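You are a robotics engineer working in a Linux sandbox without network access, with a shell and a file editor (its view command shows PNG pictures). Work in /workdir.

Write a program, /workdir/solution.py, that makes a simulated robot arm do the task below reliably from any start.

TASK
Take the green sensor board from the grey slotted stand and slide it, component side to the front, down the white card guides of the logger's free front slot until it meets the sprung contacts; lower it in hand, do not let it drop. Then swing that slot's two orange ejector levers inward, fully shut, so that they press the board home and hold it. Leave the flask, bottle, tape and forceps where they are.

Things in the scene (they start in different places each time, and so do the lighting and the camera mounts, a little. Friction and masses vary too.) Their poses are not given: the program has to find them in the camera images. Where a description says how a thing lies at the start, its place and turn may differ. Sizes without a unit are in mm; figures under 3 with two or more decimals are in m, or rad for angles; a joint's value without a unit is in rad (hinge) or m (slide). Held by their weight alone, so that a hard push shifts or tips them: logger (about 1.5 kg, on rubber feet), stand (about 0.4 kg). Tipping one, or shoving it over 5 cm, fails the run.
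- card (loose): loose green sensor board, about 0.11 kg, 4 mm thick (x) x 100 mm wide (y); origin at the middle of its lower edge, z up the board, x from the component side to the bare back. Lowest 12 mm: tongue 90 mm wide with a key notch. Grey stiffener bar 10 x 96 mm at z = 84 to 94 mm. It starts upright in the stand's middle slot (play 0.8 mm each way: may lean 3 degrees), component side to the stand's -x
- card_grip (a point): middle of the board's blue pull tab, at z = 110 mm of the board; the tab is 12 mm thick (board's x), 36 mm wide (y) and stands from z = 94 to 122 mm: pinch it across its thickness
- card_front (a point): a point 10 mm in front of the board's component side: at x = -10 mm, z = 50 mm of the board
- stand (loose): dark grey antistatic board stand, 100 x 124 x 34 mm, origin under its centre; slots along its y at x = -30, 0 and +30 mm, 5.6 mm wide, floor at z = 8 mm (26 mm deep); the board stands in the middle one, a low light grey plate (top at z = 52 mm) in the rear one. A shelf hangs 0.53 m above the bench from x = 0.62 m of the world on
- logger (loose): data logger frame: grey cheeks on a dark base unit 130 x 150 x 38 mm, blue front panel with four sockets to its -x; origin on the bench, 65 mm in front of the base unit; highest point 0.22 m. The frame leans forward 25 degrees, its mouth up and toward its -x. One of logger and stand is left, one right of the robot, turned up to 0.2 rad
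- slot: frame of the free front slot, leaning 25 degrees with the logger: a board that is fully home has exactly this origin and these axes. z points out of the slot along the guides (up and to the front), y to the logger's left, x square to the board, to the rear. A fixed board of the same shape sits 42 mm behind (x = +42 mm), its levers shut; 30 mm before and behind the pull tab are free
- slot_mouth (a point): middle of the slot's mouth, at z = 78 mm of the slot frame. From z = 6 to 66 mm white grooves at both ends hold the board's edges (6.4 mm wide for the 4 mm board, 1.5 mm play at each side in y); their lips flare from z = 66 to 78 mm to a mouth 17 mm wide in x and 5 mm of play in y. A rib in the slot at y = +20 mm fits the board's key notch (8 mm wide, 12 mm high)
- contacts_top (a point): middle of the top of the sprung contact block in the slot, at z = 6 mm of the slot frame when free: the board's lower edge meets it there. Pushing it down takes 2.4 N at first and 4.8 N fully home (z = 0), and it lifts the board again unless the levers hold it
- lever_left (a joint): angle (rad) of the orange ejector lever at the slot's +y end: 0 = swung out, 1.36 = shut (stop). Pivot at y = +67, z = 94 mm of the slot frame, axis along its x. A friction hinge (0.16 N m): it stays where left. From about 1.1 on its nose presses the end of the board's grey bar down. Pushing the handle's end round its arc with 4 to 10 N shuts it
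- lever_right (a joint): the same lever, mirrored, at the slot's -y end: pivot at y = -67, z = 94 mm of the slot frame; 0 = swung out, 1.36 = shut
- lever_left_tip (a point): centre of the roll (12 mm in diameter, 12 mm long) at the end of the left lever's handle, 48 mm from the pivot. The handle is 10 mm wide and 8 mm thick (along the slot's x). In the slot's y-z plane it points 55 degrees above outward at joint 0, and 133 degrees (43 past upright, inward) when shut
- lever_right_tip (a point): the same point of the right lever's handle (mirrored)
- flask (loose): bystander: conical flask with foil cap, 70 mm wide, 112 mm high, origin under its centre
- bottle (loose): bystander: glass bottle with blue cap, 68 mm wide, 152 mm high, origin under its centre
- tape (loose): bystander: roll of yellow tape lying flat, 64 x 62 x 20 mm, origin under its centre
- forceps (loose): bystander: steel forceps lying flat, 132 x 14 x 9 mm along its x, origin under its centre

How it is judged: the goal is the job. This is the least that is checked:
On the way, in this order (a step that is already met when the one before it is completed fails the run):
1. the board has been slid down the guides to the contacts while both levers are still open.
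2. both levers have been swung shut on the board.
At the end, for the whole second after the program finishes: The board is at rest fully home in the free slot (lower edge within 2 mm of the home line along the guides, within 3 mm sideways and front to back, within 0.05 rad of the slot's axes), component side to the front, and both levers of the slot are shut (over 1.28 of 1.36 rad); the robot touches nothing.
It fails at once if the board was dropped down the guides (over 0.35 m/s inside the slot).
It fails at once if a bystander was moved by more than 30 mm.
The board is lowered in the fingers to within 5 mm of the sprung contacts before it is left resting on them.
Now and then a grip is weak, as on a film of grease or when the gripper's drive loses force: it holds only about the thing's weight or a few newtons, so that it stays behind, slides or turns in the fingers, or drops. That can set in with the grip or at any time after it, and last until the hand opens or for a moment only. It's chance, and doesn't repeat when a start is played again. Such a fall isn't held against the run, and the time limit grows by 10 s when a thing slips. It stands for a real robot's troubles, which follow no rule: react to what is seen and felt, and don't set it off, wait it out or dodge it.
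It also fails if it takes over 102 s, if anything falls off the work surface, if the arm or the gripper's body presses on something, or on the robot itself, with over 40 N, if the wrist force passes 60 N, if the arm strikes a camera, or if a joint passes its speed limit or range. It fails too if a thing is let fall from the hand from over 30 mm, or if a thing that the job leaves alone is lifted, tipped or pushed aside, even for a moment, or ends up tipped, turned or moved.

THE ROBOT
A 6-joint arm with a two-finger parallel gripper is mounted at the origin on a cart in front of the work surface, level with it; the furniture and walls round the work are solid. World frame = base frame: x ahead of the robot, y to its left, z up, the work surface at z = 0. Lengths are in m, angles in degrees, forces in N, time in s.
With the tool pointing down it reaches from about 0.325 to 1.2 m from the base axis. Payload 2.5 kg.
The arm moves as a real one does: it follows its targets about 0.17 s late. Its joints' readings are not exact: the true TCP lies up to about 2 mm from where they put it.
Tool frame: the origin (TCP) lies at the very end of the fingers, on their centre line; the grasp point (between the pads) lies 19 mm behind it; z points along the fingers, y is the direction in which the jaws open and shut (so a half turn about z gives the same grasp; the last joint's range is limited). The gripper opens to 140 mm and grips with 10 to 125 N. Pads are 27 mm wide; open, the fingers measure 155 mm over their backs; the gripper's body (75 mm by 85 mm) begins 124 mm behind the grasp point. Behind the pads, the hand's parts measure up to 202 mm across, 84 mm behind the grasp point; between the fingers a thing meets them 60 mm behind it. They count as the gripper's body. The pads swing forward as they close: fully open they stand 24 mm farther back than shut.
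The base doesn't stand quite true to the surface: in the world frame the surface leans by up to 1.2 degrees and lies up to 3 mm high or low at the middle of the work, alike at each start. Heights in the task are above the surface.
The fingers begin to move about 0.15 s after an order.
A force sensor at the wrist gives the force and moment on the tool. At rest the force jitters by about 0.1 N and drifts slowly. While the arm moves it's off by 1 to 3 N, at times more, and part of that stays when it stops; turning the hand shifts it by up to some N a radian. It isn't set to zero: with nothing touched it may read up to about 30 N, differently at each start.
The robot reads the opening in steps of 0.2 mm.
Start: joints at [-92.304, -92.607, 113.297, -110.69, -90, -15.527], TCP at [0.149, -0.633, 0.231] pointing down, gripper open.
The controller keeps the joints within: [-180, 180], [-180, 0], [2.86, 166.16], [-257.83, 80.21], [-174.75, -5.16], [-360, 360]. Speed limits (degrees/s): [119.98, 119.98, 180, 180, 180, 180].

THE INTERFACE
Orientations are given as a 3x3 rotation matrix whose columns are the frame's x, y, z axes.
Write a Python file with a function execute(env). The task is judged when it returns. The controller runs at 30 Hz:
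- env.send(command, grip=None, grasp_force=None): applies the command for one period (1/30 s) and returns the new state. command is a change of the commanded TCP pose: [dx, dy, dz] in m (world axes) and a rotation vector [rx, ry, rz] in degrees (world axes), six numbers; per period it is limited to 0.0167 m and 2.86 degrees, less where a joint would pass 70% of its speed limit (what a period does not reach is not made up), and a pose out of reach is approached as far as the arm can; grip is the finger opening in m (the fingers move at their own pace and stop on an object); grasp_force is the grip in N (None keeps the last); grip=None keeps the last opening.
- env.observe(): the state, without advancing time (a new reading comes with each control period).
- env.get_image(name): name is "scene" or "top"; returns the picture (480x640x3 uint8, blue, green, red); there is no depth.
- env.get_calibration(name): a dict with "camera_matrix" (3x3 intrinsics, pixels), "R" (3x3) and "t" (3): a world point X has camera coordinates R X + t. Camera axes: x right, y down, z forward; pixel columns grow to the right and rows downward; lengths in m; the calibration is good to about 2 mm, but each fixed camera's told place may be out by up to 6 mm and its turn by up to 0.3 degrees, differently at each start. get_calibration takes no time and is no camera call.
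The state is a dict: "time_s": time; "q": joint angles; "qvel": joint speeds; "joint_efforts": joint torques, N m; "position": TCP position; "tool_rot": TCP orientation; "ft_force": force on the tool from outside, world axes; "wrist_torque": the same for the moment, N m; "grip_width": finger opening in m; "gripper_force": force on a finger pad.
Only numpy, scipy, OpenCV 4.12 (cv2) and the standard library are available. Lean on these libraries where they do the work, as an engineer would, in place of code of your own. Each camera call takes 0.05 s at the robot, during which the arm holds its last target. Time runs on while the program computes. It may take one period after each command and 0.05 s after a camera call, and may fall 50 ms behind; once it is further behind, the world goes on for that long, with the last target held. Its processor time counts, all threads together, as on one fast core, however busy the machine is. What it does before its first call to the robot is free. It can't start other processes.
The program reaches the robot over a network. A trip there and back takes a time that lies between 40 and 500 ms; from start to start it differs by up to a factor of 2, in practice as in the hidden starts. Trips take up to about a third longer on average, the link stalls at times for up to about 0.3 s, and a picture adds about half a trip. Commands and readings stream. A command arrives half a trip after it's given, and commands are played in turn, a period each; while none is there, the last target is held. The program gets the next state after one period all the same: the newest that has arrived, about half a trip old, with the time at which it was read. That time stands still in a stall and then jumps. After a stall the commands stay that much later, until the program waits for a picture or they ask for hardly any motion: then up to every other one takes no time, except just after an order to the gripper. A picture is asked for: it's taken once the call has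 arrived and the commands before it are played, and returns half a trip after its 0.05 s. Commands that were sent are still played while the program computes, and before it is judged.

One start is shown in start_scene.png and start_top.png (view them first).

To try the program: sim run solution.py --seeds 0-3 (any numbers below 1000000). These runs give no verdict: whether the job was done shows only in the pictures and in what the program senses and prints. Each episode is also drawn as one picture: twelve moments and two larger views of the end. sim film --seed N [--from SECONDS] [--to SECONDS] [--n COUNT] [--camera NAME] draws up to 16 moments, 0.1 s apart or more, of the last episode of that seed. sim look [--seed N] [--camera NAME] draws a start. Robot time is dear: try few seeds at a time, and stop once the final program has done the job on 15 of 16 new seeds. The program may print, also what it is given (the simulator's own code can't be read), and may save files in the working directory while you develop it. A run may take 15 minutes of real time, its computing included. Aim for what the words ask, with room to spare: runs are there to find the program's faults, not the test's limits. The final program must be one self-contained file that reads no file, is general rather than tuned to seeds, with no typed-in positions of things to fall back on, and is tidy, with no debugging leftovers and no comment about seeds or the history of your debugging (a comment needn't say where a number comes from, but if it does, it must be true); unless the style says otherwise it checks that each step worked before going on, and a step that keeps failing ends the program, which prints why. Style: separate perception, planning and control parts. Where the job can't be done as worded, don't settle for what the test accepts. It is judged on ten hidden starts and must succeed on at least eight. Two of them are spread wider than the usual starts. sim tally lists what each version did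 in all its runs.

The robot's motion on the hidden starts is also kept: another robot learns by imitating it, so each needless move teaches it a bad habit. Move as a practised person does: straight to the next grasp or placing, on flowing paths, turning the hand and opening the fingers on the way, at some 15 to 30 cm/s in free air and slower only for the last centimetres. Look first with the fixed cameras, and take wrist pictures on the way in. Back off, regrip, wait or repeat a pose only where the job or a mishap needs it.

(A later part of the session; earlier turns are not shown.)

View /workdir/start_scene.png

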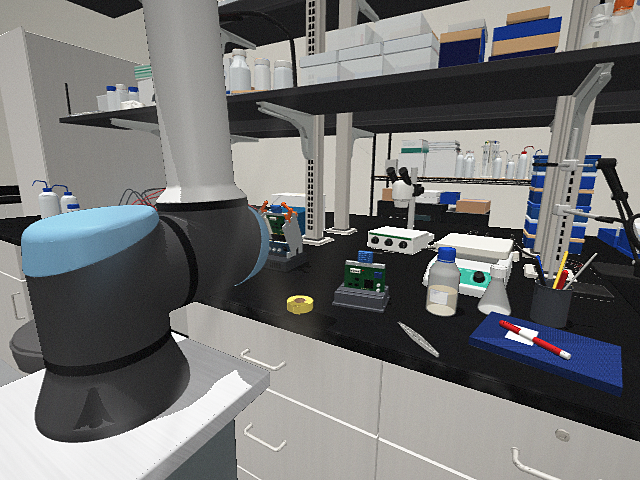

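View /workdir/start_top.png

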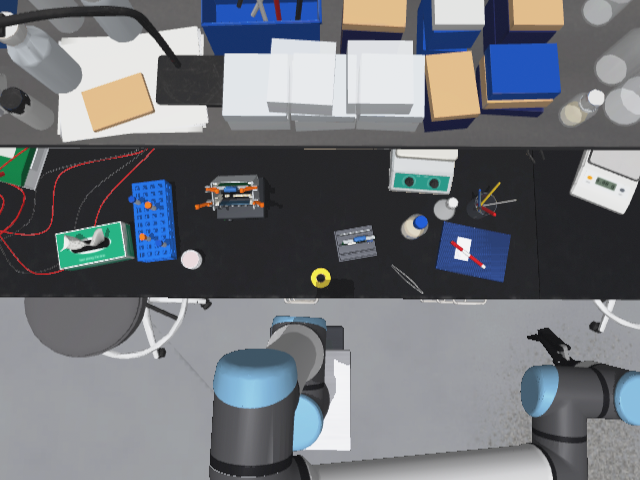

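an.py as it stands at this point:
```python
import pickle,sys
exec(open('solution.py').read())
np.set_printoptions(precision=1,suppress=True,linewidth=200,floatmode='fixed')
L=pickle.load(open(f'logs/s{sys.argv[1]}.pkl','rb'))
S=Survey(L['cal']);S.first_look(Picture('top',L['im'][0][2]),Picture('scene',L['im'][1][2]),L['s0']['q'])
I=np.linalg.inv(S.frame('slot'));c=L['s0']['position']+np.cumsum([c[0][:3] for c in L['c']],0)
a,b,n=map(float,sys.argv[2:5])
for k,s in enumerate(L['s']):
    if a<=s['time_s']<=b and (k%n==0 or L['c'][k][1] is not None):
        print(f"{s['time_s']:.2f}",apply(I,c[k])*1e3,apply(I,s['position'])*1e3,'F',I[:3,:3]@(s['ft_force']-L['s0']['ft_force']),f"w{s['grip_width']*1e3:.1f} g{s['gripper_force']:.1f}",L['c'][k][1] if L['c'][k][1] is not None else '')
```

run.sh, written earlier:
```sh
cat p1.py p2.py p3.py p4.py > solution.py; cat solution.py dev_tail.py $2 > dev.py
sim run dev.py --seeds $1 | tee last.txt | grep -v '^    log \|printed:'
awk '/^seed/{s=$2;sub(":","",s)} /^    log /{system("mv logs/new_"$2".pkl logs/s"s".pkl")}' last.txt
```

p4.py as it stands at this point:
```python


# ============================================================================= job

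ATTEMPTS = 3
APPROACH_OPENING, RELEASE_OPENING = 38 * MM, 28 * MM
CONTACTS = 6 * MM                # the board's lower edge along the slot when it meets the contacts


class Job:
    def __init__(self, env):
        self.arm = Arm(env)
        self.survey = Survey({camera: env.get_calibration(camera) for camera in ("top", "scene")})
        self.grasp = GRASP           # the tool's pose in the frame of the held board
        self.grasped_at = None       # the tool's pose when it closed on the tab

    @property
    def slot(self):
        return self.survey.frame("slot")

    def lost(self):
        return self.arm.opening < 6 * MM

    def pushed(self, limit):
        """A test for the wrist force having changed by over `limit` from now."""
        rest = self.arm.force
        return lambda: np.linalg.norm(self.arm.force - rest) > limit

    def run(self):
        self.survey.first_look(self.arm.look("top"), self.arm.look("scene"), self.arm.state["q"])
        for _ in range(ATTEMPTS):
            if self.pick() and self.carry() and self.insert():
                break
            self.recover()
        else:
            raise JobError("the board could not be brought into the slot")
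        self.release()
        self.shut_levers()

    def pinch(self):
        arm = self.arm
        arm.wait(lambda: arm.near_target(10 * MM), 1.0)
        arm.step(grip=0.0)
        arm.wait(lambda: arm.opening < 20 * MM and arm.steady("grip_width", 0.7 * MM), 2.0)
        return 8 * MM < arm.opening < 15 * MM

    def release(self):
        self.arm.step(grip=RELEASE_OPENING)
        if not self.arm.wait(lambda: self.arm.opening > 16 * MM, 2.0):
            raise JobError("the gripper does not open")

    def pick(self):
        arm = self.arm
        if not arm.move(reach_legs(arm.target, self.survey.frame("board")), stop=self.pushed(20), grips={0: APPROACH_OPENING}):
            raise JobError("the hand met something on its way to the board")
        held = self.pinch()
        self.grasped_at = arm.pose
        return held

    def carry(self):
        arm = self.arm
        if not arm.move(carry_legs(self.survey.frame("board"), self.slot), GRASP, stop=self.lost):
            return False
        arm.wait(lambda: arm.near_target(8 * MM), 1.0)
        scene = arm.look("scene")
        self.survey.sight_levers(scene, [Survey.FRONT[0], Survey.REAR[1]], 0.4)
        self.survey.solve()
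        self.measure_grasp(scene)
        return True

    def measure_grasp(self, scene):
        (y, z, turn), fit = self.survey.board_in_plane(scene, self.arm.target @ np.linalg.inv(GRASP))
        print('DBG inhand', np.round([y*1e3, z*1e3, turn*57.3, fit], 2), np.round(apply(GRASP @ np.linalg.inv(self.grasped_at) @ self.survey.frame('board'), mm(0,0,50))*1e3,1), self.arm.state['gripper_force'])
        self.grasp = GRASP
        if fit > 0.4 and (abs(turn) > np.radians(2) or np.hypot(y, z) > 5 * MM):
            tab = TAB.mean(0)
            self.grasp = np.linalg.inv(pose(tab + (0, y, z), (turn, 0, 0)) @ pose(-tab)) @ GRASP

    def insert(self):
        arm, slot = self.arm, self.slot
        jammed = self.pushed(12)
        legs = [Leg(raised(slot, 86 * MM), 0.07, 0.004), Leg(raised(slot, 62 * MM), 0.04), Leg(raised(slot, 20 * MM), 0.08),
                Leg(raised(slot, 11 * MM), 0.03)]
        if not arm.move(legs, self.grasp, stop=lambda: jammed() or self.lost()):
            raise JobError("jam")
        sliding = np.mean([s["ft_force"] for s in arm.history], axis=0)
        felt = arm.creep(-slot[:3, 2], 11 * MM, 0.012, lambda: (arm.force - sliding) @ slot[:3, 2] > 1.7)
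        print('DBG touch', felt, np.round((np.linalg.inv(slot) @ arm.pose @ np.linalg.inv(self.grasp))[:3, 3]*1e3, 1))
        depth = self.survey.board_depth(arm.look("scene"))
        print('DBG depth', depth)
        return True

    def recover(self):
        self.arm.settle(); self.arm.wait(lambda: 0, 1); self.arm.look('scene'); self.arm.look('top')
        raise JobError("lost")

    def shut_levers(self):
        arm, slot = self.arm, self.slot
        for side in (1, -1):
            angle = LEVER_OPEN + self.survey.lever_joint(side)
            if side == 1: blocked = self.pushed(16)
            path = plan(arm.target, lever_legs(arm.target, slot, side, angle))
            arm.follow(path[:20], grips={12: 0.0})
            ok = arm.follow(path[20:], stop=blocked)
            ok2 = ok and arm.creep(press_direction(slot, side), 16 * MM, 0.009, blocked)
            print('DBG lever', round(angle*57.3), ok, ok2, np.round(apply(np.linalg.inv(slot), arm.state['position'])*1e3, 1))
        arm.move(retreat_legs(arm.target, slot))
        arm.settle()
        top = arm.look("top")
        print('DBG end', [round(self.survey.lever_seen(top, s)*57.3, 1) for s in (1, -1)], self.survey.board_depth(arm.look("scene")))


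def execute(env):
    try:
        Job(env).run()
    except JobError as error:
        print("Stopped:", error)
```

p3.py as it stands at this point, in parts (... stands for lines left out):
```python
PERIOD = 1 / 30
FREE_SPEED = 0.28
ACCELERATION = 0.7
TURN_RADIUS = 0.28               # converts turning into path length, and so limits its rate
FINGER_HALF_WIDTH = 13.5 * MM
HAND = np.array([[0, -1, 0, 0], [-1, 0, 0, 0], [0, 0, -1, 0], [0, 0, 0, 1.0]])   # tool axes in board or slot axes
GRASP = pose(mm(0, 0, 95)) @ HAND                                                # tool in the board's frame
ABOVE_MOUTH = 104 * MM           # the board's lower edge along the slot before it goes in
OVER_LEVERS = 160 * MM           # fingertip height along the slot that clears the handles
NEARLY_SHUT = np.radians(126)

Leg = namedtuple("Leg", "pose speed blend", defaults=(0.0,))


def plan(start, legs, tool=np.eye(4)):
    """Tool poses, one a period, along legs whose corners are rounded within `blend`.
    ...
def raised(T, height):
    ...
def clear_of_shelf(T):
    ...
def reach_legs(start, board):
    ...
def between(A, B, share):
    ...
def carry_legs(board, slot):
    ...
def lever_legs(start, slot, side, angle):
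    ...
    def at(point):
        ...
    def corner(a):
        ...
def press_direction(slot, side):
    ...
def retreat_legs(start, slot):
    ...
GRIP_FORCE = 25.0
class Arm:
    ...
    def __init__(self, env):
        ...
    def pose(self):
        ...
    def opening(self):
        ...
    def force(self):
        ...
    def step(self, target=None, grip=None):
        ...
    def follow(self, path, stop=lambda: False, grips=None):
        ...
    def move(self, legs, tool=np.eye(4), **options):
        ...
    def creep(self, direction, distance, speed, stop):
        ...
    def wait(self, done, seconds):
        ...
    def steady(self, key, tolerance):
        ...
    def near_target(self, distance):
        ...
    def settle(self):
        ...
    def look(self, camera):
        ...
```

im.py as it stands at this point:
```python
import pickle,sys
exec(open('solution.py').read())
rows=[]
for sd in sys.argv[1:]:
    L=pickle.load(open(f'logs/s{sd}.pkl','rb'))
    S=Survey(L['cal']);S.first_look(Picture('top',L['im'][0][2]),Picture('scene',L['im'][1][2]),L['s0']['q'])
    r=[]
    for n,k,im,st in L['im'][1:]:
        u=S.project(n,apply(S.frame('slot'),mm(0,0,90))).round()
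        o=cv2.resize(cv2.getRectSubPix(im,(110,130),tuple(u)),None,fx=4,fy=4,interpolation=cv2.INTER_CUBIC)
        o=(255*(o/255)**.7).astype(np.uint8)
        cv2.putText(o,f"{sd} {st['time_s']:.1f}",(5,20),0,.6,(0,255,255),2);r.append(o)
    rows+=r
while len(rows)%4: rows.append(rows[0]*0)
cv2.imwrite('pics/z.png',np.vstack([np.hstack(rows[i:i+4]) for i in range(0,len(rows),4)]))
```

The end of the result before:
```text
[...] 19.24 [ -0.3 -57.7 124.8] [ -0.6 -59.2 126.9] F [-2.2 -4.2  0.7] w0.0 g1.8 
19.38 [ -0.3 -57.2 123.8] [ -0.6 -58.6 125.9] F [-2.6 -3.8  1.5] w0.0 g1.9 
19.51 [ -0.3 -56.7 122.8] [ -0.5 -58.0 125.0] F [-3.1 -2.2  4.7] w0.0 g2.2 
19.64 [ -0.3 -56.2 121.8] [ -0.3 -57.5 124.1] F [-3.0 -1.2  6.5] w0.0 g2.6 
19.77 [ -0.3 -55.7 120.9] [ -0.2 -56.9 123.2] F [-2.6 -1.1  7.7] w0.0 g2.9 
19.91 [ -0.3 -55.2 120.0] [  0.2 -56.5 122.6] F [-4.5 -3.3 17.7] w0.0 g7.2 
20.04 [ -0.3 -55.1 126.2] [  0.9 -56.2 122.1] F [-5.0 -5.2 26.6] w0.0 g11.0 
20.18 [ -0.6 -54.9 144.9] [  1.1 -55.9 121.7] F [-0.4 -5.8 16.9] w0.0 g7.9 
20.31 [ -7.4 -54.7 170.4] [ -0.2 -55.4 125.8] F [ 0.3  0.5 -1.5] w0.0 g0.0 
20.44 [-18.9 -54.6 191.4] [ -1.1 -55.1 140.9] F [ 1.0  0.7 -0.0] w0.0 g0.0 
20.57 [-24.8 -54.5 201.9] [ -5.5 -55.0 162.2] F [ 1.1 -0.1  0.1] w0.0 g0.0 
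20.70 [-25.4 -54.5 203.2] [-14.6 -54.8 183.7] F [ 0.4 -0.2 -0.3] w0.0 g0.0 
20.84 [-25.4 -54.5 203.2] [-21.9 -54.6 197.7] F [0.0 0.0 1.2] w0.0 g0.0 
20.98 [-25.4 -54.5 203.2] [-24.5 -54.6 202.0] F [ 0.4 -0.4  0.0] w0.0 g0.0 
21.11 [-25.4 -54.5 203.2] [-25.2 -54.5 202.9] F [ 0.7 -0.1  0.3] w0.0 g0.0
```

```bash
cd /workdir; python3 im.py 0 1;  python3 an.py 1 4 30 3 | awk '$1<6 || ($1>9 && $1<12.5) || $1>14.5' | cut -c1-7,30-
```

View /workdir/pics/z.png

```text
4.03 [-.3 155.0 232.6] F [-1.7  0.9  1.0] w38.0 g0.0 
4.12 [-.7 178.9 221.9] F [-0.1  0.2  1.6] w38.0 g0.0 
4.22 [-.4 199.7 205.5] F [0.1 0.0 0.5] w38.0 g0.0 
4.32 [-.9 214.0 185.8] F [0.6 0.3 0.0] w38.0 g0.0 
4.42 [-.6 223.8 159.5] F [ 0.1 -0.1  1.5] w38.0 g0.0 
4.53 [-.4 227.6 135.4] F [ 1.1  0.4 -0.4] w38.0 g0.0 
4.62 [-.7 228.9 115.1] F [ 0.3 -0.3 -0.9] w38.0 g0.0 
4.72 [-.7 229.4 100.3] F [-0.6 -0.4  0.1] w38.0 g0.0 
4.82 [-.1 229.5  90.8] F [-1.1  0.0 -0.0] w38.0 g0.0 
4.92 [-.8 229.5  82.6] F [-1.1  0.2  0.1] w38.0 g0.0 
5.02 [-.3 229.5  75.3] F [-1.0 -0.5  0.6] w38.0 g0.0 
5.05 [-.3 229.5  73.3] F [-1.6 -0.0  0.1] w38.0 g0.0 0.0
5.12 [-.7 229.6  70.4] F [-0.7 -0.3  0.0] w38.0 g0.0 
5.22 [-.5 229.6  68.7] F [-0.7  0.2  0.2] w38.0 g0.0 
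5.33 [-.7 229.6  68.1] F [-0.8 -0.0  0.6] w38.0 g0.0 
5.42 [-.7 229.6  68.0] F [-0.7 -0.0  0.3] w15.6 g0.0 
5.53 [-.5 229.5  68.0] F [ 0.1 -0.1  2.1] w10.8 g27.2 
5.62 [-.5 229.5  68.0] F [ 0.2 -0.0  2.5] w10.8 g27.3 
5.72 [-.5 229.5  68.0] F [ 0.1 -0.0  2.5] w10.8 g27.3 
5.82 [-.5 229.5  68.0] F [-0.2 -0.0  0.9] w10.8 g27.1 
5.92 [-.4 229.7  69.2] F [-1.2 -0.4 -2.3] w10.8 g26.8 
9.01 [ .1   0.1 198.1] F [-1.3  0.1 -0.4] w10.8 g26.9 
9.11 [ .0  -0.1 194.3] F [-1.1 -0.3 -0.3] w10.8 g26.9 
9.20 [ .1  -0.1 188.9] F [-0.3  0.1 -0.4] w10.8 g26.9 
9.31 [ .2  -0.1 182.3] F [-0.8  0.1 -1.2] w10.8 g26.9 
9.40 [ .3  -0.1 177.7] F [-1.3  0.2 -1.3] w10.8 g26.9 
9.51 [ .3  -0.1 173.0] F [-1.2  0.0 -0.9] w10.8 g26.9 
9.61 [ .3  -0.1 168.9] F [-1.1  0.3 -0.7] w10.8 g26.9 
9.71 [ .2  -0.1 164.9] F [-0.6  0.2 -0.5] w10.8 g26.9 
9.81 [ .3  -0.1 160.9] F [-0.5 -0.4 -0.3] w10.8 g26.9 
9.90 [ .2  -0.1 156.7] F [-1.1 -0.1 -0.4] w10.8 g26.9 
10.01 [0.1  -0.1 149.7] F [-0.7  0.1 -0.5] w10.8 g26.9 
10.10 [0.2  -0.1 142.8] F [-0.0 -0.5 -1.0] w10.8 g26.9 
10.21 [0.1  -0.1 134.4] F [-0.2 -0.9 -0.1] w10.8 g26.9 
10.30 [0.1  -0.1 127.4] F [ 0.2 -1.7 -0.8] w10.8 g26.9 
10.41 [0.2  -0.1 119.7] F [-0.4 -1.5 -1.0] w10.8 g26.9 
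10.51 [0.2  -0.0 114.8] F [-0.1 -2.0 -0.9] w10.8 g26.9 
10.61 [0.2  -0.1 111.2] F [-0.3 -1.6 -0.8] w10.8 g26.9 
10.70 [0.2  -0.1 108.3] F [-0.4 -1.8 -0.3] w10.8 g26.9 
10.81 [0.2  -0.1 106.5] F [-0.6 -1.5 -0.4] w10.8 g26.9 
10.91 [0.1  -0.1 106.0] F [-0.2 -1.6 -0.3] w10.8 g26.9 
11.00 [0.1  -0.1 105.5] F [-0.5 -1.8 -0.2] w10.8 g26.9 
11.11 [0.1  -0.1 104.5] F [-0.5 -1.5 -0.2] w10.8 g26.9 
11.20 [0.1  -0.1 103.5] F [-0.4 -1.6 -0.2] w10.8 g26.9 
11.30 [  -0.1 102.6] F [-0.8 -1.0  1.9] w10.8 g27.2 
11.61 [  -0.1 100.2] F [-1.1 -0.8  2.7] w10.8 g27.3 0.028
11.68 [  -0.1 100.0] F [-1.0 -0.9  2.7] w10.8 g27.3 
11.78 [-0.1 99.9] F [-0.8 -0.6  2.7] w10.8 g27.3 
11.88 [-0.1 99.9] F [-0.9 -0.7  2.8] w10.8 g27.3 
11.98 [.1  0.1 99.8] F [-0.4 -0.2  0.3] w27.9 g0.0 
12.08 [.1  0.1 99.7] F [-0.4 -0.2  0.3] w27.9 g0.0 
12.18 [0.2   0.1 100.0] F [-0.3  0.0  0.1] w27.9 g0.0 
12.28 [0.3   0.1 102.7] F [-0.5 -0.0 -0.8] w27.9 g0.0 
12.34 [0.4   0.2 106.5] F [-0.0 -0.5 -1.1] w27.9 g0.0 0.0
12.38 [0.4   0.1 110.6] F [-0.3 -0.1 -1.2] w27.9 g0.0 
12.48 [0.2  -0.1 124.6] F [-1.0  0.4  0.5] w27.9 g0.0 
14.58 [0.1  74.1 134.9] F [-0.7  4.6 -0.4] w0.0 g2.0 
14.68 [0.1  69.4 134.1] F [-0.3  4.0  0.8] w0.0 g2.0 
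14.78 [0.1  65.7 133.0] F [-0.4  4.0  1.8] w0.0 g2.3 
14.88 [0.1  63.1 132.0] F [-0.5  4.0  2.8] w0.0 g2.4 
14.98 [0.1  61.1 131.2] F [-0.5  4.0  2.7] w0.0 g2.4 
15.08 [0.1  60.4 130.9] F [-0.6  4.0  2.7] w0.0 g2.4 
15.18 [0.0  60.0 130.5] F [-1.1  3.5  3.9] w0.0 g2.5 
15.28 [0.1  59.6 130.1] F [-1.6  3.1  5.6] w0.0 g2.6 
15.38 [0.2  59.0 129.4] F [-1.9  1.3  7.6] w0.0 g2.8 
15.48 [0.3  58.5 128.8] F [-2.4  0.7  9.2] w0.0 g2.9 
15.58 [0.3  58.0 128.1] F [-2.4  0.5  9.2] w-0.0 g3.0 
15.68 [0.4  57.7 127.5] F [-2.2  0.6  9.7] w-0.0 g3.1 
15.78 [0.4  57.3 126.9] F [-1.9  0.7  9.3] w-0.0 g3.1 
15.88 [0.5  56.8 126.1] F [-1.9  0.4 10.1] w-0.0 g3.2 
15.98 [0.5  56.4 125.5] F [-1.7 -0.1 10.5] w-0.0 g3.3 
16.08 [0.5  56.1 124.8] F [-1.7 -0.1 10.2] w-0.0 g3.3 
16.18 [0.7  55.7 124.3] F [-2.5  1.9 16.1] w-0.0 g5.9 
16.28 [1.0  55.3 123.7] F [-4.6  5.1 25.1] w0.0 g10.3 
16.38 [1.2  54.9 123.3] F [-6.2  8.0 33.5] w0.0 g14.2 
16.48 [1.5  54.6 123.2] F [-6.4  9.7 36.5] w0.0 g16.1 
16.57 [0.7  54.9 124.7] F [-1.4  6.5  6.2] w-0.0 g4.6 
16.65 [0.2  55.0 129.0] F [-0.6 -0.2 -0.7] w-0.0 g0.0 0.0
16.68 [0.2  54.9 132.2] F [-0.0  0.1 -0.2] w-0.0 g0.0 
16.78 [0.1  53.3 144.3] F [-0.5  1.5  0.6] w-0.0 g0.0 
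16.88 [0.3  47.1 153.4] F [-0.7  1.7  1.2] w-0.0 g0.0 
16.98 [0.3  33.3 157.7] F [-0.5  1.2  1.8] w-0.0 g0.0 
17.08 [0.4  10.5 159.0] F [-1.2  0.5 -0.2] w-0.0 g0.0 
17.18 [0.4 -15.2 159.3] F [-0.1  0.9 -0.4] w-0.0 g0.0 
17.27 [[  0.5 -40.1 159.3] F [-1.0 -0.7 -0.3] w-0.0 g0.0 
17.38 [[  0.4 -69.2 159.3] F [-1.8 -1.2 -0.9] w-0.0 g0.0 
17.48 [[  0.3 -92.2 159.1] F [ 0.1 -1.2 -0.1] w-0.0 g0.0 
17.57 [[   0.3 -107.7  156.9] F [-0.7 -1.2  1.3] w-0.0 g0.0 
17.68 [[   0.2 -116.5  149.1] F [-0.6 -1.1  0.9] w-0.0 g0.0 
17.78 [[  -0.1 -118.8  137.3] F [-0.4 -0.3  0.2] w-0.0 g0.0 
17.88 [[  -0.3 -118.5  127.7] F [ 0.6 -0.2 -0.4] w-0.0 g0.0 
17.98 [[  -0.4 -116.2  123.3] F [-0.6 -0.1 -0.4] w-0.0 g0.0 
18.07 [[  -0.4 -113.4  123.0] F [0.2 0.3 0.3] w-0.0 g0.0 
18.18 [-0.3 -109.9  124.5] F [-0.7 -3.3 -1.0] w0.0 g1.6 
18.27 [-0.3 -107.0  126.3] F [-0.5 -3.1 -1.2] w0.0 g1.6 
18.38 [-0.3 -102.8  128.6] F [-0.6 -2.8 -2.5] w0.0 g1.3 
18.48 [0.3 -98.6 130.6] F [-0.5 -2.9 -2.2] w0.0 g1.4 
18.58 [0.2 -92.7 132.6] F [-0.6 -3.2 -1.9] w0.0 g1.6 
18.68 [0.2 -86.5 133.8] F [ 0.1 -4.2 -1.6] w0.0 g1.8 
18.78 [0.1 -80.3 134.7] F [-0.3 -3.0 -0.5] w0.0 g1.9 
18.88 [0.0 -75.0 134.8] F [ 0.2 -4.5  0.7] w0.0 g2.2 
18.98 [0.1 -69.7 134.0] F [-0.3 -4.1  0.1] w0.0 g2.1 
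19.08 [0.0 -66.0 132.9] F [-0.0 -4.9 -0.3] w0.0 g2.0 
19.18 [0.0 -63.1 131.7] F [-0.5 -4.8  0.1] w0.0 g2.0 
19.28 [0.0 -61.3 131.0] F [ 0.2 -4.6 -0.5] w0.0 g1.8 
19.38 [0.0 -60.6 130.7] F [ 0.2 -4.8 -0.3] w0.0 g1.8 
19.48 [0.0 -60.3 130.5] F [-0.1 -4.8 -0.1] w0.0 g1.8 
19.57 [0.0 -60.0 129.9] F [-0.3 -4.7  0.0] w0.0 g1.8 
19.68 [0.1 -59.6 129.1] F [-1.1 -4.8  0.5] w0.0 g1.8 
19.78 [0.1 -59.2 128.4] F [-0.9 -5.2  0.4] w0.0 g1.8 
19.88 [0.1 -58.9 127.8] F [-1.2 -4.7  0.3] w0.0 g1.8 
19.98 [0.1 -58.5 127.1] F [-1.8 -4.7  0.7] w0.0 g1.8 
20.07 [0.1 -58.1 126.5] F [-2.0 -3.7  2.1] w0.0 g1.9 
20.18 [0.1 -57.7 125.8] F [-2.1 -2.4  4.4] w0.0 g2.2 
20.28 [0.0 -57.3 125.2] F [-2.9 -1.9  8.5] w0.0 g3.5 
20.38 [0.3 -57.2 124.8] F [-4.2 -2.3 15.0] w0.0 g5.9 
20.48 [0.5 -57.1 124.4] F [-5.6 -2.7 21.1] w0.0 g8.2 
20.58 [0.9 -57.1 124.1] F [-6.0 -3.0 27.4] w0.0 g10.4 
20.68 [1.2 -57.0 123.9] F [-5.9 -3.1 31.5] w0.0 g11.9 
20.78 [0.8 -56.7 124.9] F [-4.7 -5.5 11.2] w0.0 g5.8 
20.88 [0.3 -55.6 129.8] F [-1.4 -0.7 -0.6] w0.0 g0.0 
20.98 [0.9 -55.4 141.6] F [-0.1 -0.3 -0.9] w0.0 g0.0 
21.08 [3.9 -55.8 158.3] F [-0.5 -0.8  0.1] w0.0 g0.0 
21.18 [9.7 -56.0 174.2] F [-1.3  0.1 -0.1] w0.0 g0.0 
21.27 [6.5 -56.0 188.7] F [-0.7  0.3  0.4] w0.0 g0.0 
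21.38 [1.7 -56.0 198.7] F [-1.0 -0.5  1.1] w0.0 g0.0 
21.48 [3.9 -55.8 202.7] F [-0.8  0.1  0.4] w0.0 g0.0 
21.58 [4.7 -55.7 203.9] F [-0.5 -0.0  0.5] w0.0 g0.0 
21.68 [5.0 -55.7 204.3] F [-0.4  0.1  0.4] w0.0 g0.0
```

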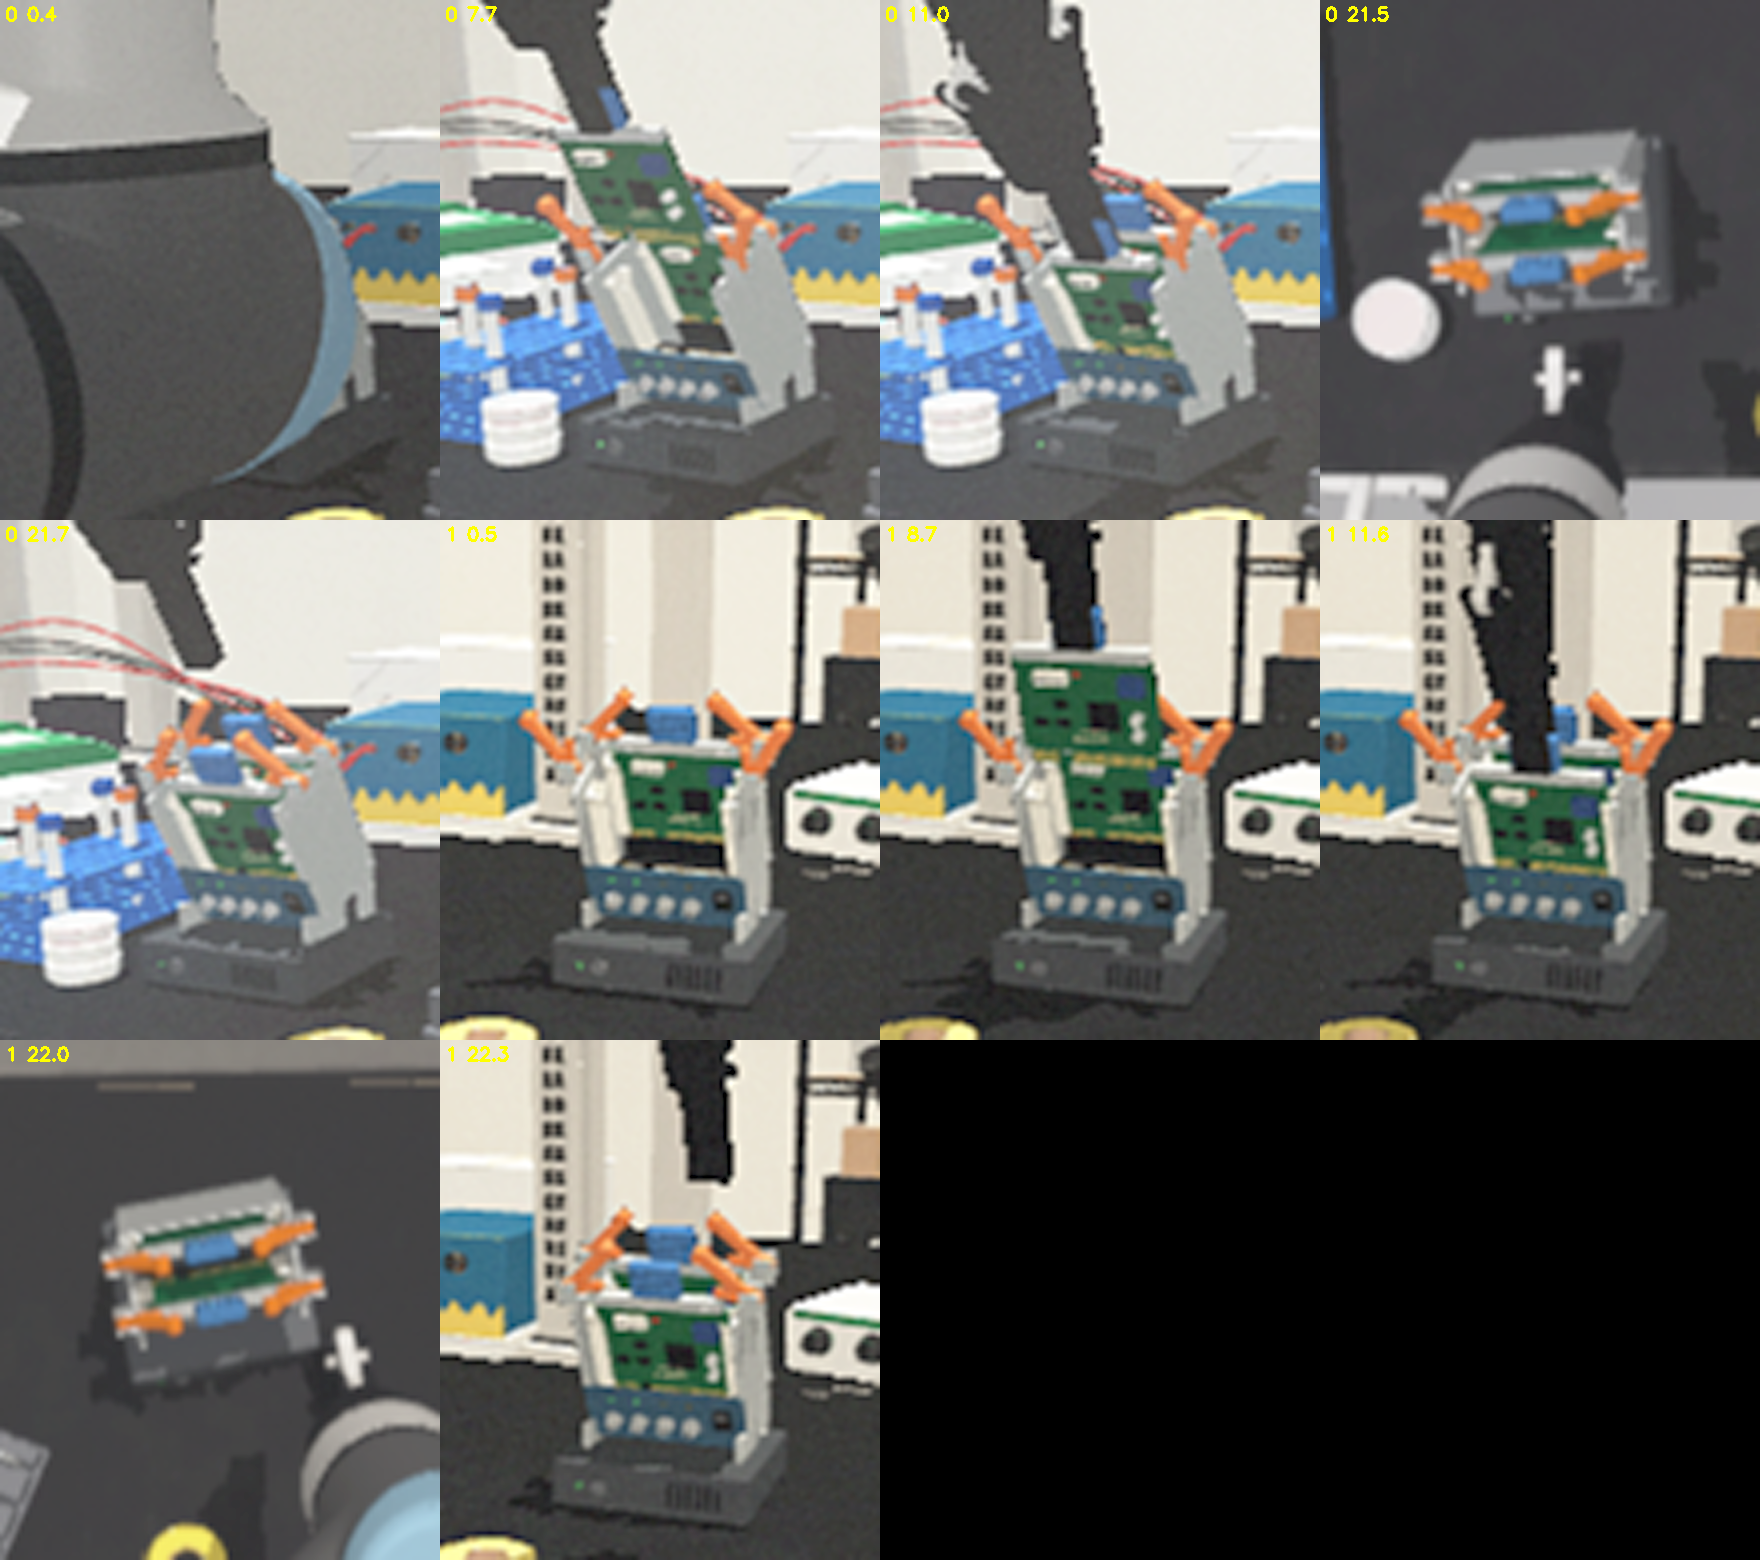

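```bash
cd /workdir; sed -i 's/16 \* MM, 0.009, blocked/15 * MM, 0.006, blocked/' p4.py; sed -i 's/NEARLY_SHUT = np.radians(126)/NEARLY_SHUT = np.radians(128)/' p3.py; bash run.sh 2-4;  bash run.sh 8-13; bash run.sh 42
```

```text
seed 2: ran (23.78 s, 0.18 s of it while the program computed)
  peaks (forces smoothed over 0.04 s; joint_speed as a share of its limit): {'wrist_N': 33.52, 'joint_speed': 0.42}
    DBG inhand [-5.7   3.7  -0.3   0.65] [ 0.1 -0.4 50.6] 27.394932210445404
    DBG touch True [-0.2 -0.6  7.6]
    DBG depth 0.0045000000000000005
    DBG lever 61 True True [  0.8  55.1 123.5]
    DBG lever 64 True True [  0.5 -55.7 125.1]
    DBG end [np.float64(132.0), np.float64(132.5)] -0.004
seed 3: ran (24.55 s, 0.18 s of it while the program computed)
  peaks (forces smoothed over 0.04 s; joint_speed as a share of its limit): {'wrist_N': 32.01, 'joint_speed': 0.44}
    DBG inhand [-2.9  -0.7  -0.7   0.58] [-0.  -0.7 50.6] 27.265471816062927
    DBG touch True [-0.1  0.1  5.7]
    DBG depth 0.003
    DBG lever 64 True True [  0.9  55.1 123.7]
    DBG lever 64 True True [  0.6 -55.7 125.1]
    DBG end [np.float64(134.0), np.float64(133.0)] -0.004
seed 4: ran (22.94 s, 0.17 s of it while the program computed)
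  peaks (forces smoothed over 0.04 s; joint_speed as a share of its limit): {'wrist_N': 29.56, 'joint_speed': 0.4}
    DBG inhand [-2.3   1.    0.3   0.51] [-0.3 -0.4 50.6] 24.827348291873932
    DBG touch True [ 0.  -0.   4.9]
    DBG depth 0.0025
    DBG lever 66 True True [  0.8  55.6 124.5]
    DBG lever 62 True True [  0.6 -55.4 125. ]
    DBG end [np.float64(133.5), np.float64(132.0)] -0.004
seed 2 drawn, picture: /workdir/pics/film_50_2.png
seed 3 drawn, picture: /workdir/pics/film_50_3.png
seed 4 drawn, picture: /workdir/pics/film_50_4.png
3 run
seed 8: ran (23.45 s, 0.17 s of it while the program computed)
  peaks (forces smoothed over 0.04 s; joint_speed as a share of its limit): {'wrist_N': 28.65, 'joint_speed': 0.34}
    DBG inhand [-0.9  -1.3  -0.7   0.72] [ 0.1 -0.6 50.3] 26.506488919258118
    DBG touch True [-0.1  0.   5.3]
    DBG depth 0.0025
    DBG lever 61 True True [  0.9  54.8 123.3]
    DBG lever 63 True True [  0.7 -55.2 124. ]
    DBG end [np.float64(133.5), np.float64(135.5)] -0.004
seed 9: ran (22.78 s, 0.13 s of it while the program computed)
  peaks (forces smoothed over 0.04 s; joint_speed as a share of its limit): {'wrist_N': 30.46, 'joint_speed': 0.35}
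    DBG inhand [ 0.7  -1.3   0.3   0.89] [-0.2  0.1 49.9] 26.805815398693085
    DBG touch True [ 0.1 -0.   8.2]
    DBG depth 0.0045000000000000005
    DBG lever 64 True True [  0.7  55.2 125.4]
    DBG lever 66 True True [  0.7 -56.9 125.6]
    DBG end [np.float64(135.0), np.float64(133.0)] -0.0015
seed 10: ran (23.19 s, 0.18 s of it while the program computed)
  peaks (forces smoothed over 0.04 s; joint_speed as a share of its limit): {'wrist_N': 30.76, 'joint_speed': 0.39}
    DBG inhand [-2.4   0.7  -0.6   0.77] [-0.2  0.  50.3] 26.303832828998566
    DBG touch True [ 0.  -0.   5.5]
    DBG depth 0.0045000000000000005
    DBG lever 64 True True [  1.   54.7 123.5]
    DBG lever 58 True True [  0.5 -56.3 125. ]
    DBG end [np.float64(130.0), np.float64(131.0)] -0.0035
seed 11: ran (8.79 s, 0.15 s of it while the program computed)
  peaks (forces smoothed over 0.04 s; joint_speed as a share of its limit): {'wrist_N': 3.1, 'joint_speed': 0.31}
    Stopped: lost
seed 12: ran (22.75 s, 0.11 s of it while the program computed)
  peaks (forces smoothed over 0.04 s; joint_speed as a share of its limit): {'wrist_N': 27.9, 'joint_speed': 0.34}
    DBG inhand [-0.3   1.6  -1.7   0.47] [-0.2 -0.1 49.9] 26.233993470668793
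    DBG touch True [-0.1  0.   5. ]
    DBG depth None
    DBG lever 64 True True [  1.   54.5 122.8]
    DBG lever 60 True True [  0.4 -56.3 124.9]
    DBG end [np.float64(130.5), np.float64(133.0)] None
seed 13: ran (25.17 s, 0.12 s of it while the program computed)
  peaks (forces smoothed over 0.04 s; joint_speed as a share of its limit): {'wrist_N': 34.47, 'joint_speed': 0.37}
    DBG inhand [-2.7  -2.3  -0.3   0.79] [-0.1 -0.  49.4] 26.5439173579216
    DBG touch True [-0.1 -0.   7.3]
    DBG depth 0.0035
    DBG lever 59 True True [  1.   54.6 123.7]
    DBG lever 62 True True [  0.6 -56.4 125.1]
    DBG end [np.float64(133.5), np.float64(133.0)] -0.0035
seed 8 drawn, picture: /workdir/pics/film_56_8.png
seed 9 drawn, picture: /workdir/pics/film_56_9.png
seed 10 drawn, picture: /workdir/pics/film_56_10.png
seed 11 drawn, picture: /workdir/pics/film_56_11.png
seed 12 drawn, picture: /workdir/pics/film_56_12.png
seed 13 drawn, picture: /workdir/pics/film_56_13.png
6 run
seed 42: ran (23.03 s, 0.17 s of it while the program computed)
  peaks (forces smoothed over 0.04 s; joint_speed as a share of its limit): {'wrist_N': 31.98, 'joint_speed': 0.33}
    DBG inhand [-1.3  -0.4  -0.1   0.78] [-0.1 -0.5 50.3] 26.586939096450806
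    DBG touch True [-0.1 -0.   5.9]
    DBG depth 0.0025
    DBG lever 59 True True [  0.9  55.6 125.2]
    DBG lever 66 True True [  0.8 -57.2 126.3]
    DBG end [np.float64(131.5), np.float64(134.0)] -0.004
seed 42 drawn, picture: /workdir/pics/film_57_42.png
1 run
```

```bash
cd /workdir; python3 an.py 11 4 8 2; sim film --seed 11 --from 4.4 --to 6.6 --n 12; python3 - <<'E'
import pickle
exec(open('solution.py').read())
rows=[]
for sd in (2,4,12):
    L=pickle.load(open(f'logs/s{sd}.pkl','rb'))
    S=Survey(L['cal']);S.first_look(Picture('top',L['im'][0][2]),Picture('scene',L['im'][1][2]),L['s0']['q'])
    r=[]
    for n,k,im,st in L['im'][2:4]:
        u=S.project(n,apply(S.frame('slot'),mm(0,0,110))).round();P=Picture(n,im)
        for x in (im,cv2.cvtColor((P.mask('green')*255).astype(np.uint8),8)):
            r.append(cv2.resize(cv2.getRectSubPix(x,(90,90),tuple(u)),None,fx=5,fy=5,interpolation=0))
    rows.append(np.hstack(r))
    n,k,im,st=L['im'][2];p=S.project(n,apply(tool_pose(st)@np.linalg.inv(GRASP),mm(-2,0,62))).astype(int);print(im[p[1]-1:p[1]+2,p[0]-1:p[0]+2].mean((0,1)))
cv2.imwrite('pics/z.png',np.vstack(rows))
E
```

View /workdir/pics/film_56_11.png

View /workdir/pics/z.png

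```text
4.06 [ -92.4 -217.6   72.9] [ -89.8 -217.5   78.4] F [-0.2 -0.2 -0.7] w38.0 g0.0 0.0
4.12 [ -92.4 -217.6   72.9] [ -91.3 -217.5   75.6] F [-0.6 -0.4 -0.7] w38.0 g0.0 
4.19 [ -92.4 -217.6   72.9] [ -91.9 -217.5   74.1] F [-0.3 -0.1 -0.5] w38.0 g0.0 
4.26 [ -92.4 -217.6   72.9] [ -92.2 -217.5   73.4] F [ 0.1  0.1 -0.4] w38.0 g0.0 
4.33 [ -92.4 -217.6   72.9] [ -92.4 -217.5   73.1] F [ 0.1 -0.2 -0.3] w33.9 g0.0 
4.39 [ -92.4 -217.6   72.9] [ -92.4 -217.6   73.0] F [ 0.3  0.0 -0.1] w17.6 g0.0 
4.46 [ -92.4 -217.6   72.9] [ -92.3 -217.6   73.0] F [1.0 0.4 2.7] w11.0 g26.8 
4.52 [ -92.4 -217.6   72.9] [ -92.2 -217.6   73.0] F [1.2 0.4 2.6] w11.0 g26.8 
4.59 [ -92.3 -217.6   73.3] [ -92.2 -217.7   73.0] F [1.2 0.5 3.0] w11.0 g26.8 
4.66 [ -91.6 -217.9   75.9] [ -92.2 -217.7   73.0] F [1.1 0.4 2.8] w11.0 g26.8 
4.72 [ -90.2 -218.3   80.7] [ -92.3 -217.6   72.9] F [ 0.6 -0.4  0.2] w11.7 g5.6 
4.79 [ -88.9 -218.8   85.8] [ -92.4 -217.6   73.0] F [ 0.3  0.1 -0.7] w11.9 g4.7 
4.86 [ -87.5 -219.3   90.8] [ -92.2 -217.6   74.0] F [ 0.4  0.3 -1.1] w11.9 g4.5 
4.92 [ -86.1 -219.8   95.9] [ -91.7 -217.7   76.0] F [-0.1  0.2 -1.4] w11.9 g4.3 
4.99 [ -84.7 -220.3  101.0] [ -90.5 -218.1   80.1] F [ 0.2 -1.0 -0.8] w11.9 g3.9 
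5.06 [ -82.3 -220.7  108.4] [ -89.3 -218.6   84.6] F [-0.8 -0.8  0.3] w11.9 g3.5 
5.12 [ -78.3 -220.9  118.5] [ -88.0 -219.1   89.4] F [-0.2  0.7  0.5] w11.9 g3.2 
5.19 [ -73.1 -221.0  131.4] [ -86.6 -219.6   94.4] F [ 0.1  0.5 -0.8] w11.7 g4.4 
5.26 [ -66.9 -221.1  147.0] [ -84.9 -220.0  100.1] F [-0.3 -1.0 -0.3] w11.2 g3.8 
5.33 [ -63.6 -221.2  155.2] [ -82.4 -220.4  107.5] F [-0.8  0.2 -0.6] w0.2 g0.0 
5.39 [ -63.6 -221.2  155.2] [ -78.7 -220.7  117.2] F [-0.1  0.6 -0.4] w0.0 g0.0 
5.46 [ -63.6 -221.2  155.2] [ -73.9 -221.0  129.2] F [-0.3 -0.0 -1.4] w0.0 g0.0 
5.53 [ -63.6 -221.2  155.2] [ -68.7 -221.4  141.3] F [1.8 0.2 1.8] w0.0 g0.0 
5.59 [ -63.6 -221.2  155.2] [ -65.7 -221.6  148.6] F [-0.0 -0.5  1.7] w0.0 g0.0 
5.66 [ -63.6 -221.2  155.2] [ -64.4 -221.5  152.2] F [-0.0  0.1  0.1] w0.0 g0.0 
5.72 [ -63.6 -221.2  155.2] [ -63.9 -221.4  153.9] F [-0.1 -0.6  0.4] w0.0 g0.0 
5.79 [ -63.6 -221.2  155.2] [ -63.7 -221.2  154.6] F [-0.0 -0.4  0.0] w0.0 g0.0 
5.86 [ -63.6 -221.2  155.2] [ -63.6 -221.2  154.9] F [ 0.2 -0.4  0.1] w0.0 g0.0 
5.92 [ -63.6 -221.2  155.2] [ -63.6 -221.2  155.0] F [ 0.3 -0.2 -0.1] w0.0 g0.0 
5.99 [ -63.6 -221.2  155.2] [ -63.6 -221.2  155.1] F [ 0.2 -0.3 -0.1] w0.0 g0.0 
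6.06 [ -63.6 -221.2  155.2] [ -63.6 -221.1  155.1] F [ 0.2 -0.2 -0.0] w0.0 g0.0 
6.12 [ -63.6 -221.2  155.2] [ -63.6 -221.1  155.2] F [ 0.2 -0.3 -0.1] w0.0 g0.0 
6.19 [ -63.6 -221.2  155.2] [ -63.6 -221.1  155.2] F [ 0.1 -0.2 -0.0] w0.0 g0.0 
6.25 [ -63.6 -221.2  155.2] [ -63.6 -221.1  155.2] F [ 0.2 -0.2 -0.0] w0.0 g0.0 
6.33 [ -63.6 -221.2  155.2] [ -63.6 -221.1  155.1] F [ 0.1 -0.3 -0.1] w0.0 g0.0 
6.39 [ -63.6 -221.2  155.2] [ -63.6 -221.1  155.2] F [ 0.1 -0.2  0.0] w0.0 g0.0 
6.46 [ -63.6 -221.2  155.2] [ -63.6 -221.1  155.2] F [ 0.1 -0.2  0.0] w0.0 g0.0 
6.53 [ -63.6 -221.2  155.2] [ -63.6 -221.1  155.2] F [-0.0 -0.1  0.0] w0.0 g0.0 
6.59 [ -63.6 -221.2  155.2] [ -63.6 -221.1  155.2] F [ 0.1 -0.2 -0.1] w0.0 g0.0 
6.66 [ -63.6 -221.2  155.2] [ -63.6 -221.1  155.2] F [ 0.2 -0.3  0.0] w0.0 g0.0 
6.72 [ -63.6 -221.2  155.2] [ -63.6 -221.1  155.2] F [ 0.2 -0.2 -0.1] w0.0 g0.0 
6.79 [ -63.6 -221.2  155.2] [ -63.6 -221.1  155.2] F [ 0.0 -0.2 -0.0] w0.0 g0.0 
6.86 [ -63.6 -221.2  155.2] [ -63.6 -221.1  155.2] F [ 0.1 -0.2 -0.0] w0.0 g0.0 
6.92 [ -63.6 -221.2  155.2] [ -63.6 -221.1  155.2] F [ 0.2 -0.2  0.0] w0.0 g0.0 
picture: /workdir/pics/part_0_11.png
[38.33333333 66.         21.77777778]
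[36.77777778 52.         33.11111111]
[17.88888889 29.77777778 10.55555556]
```

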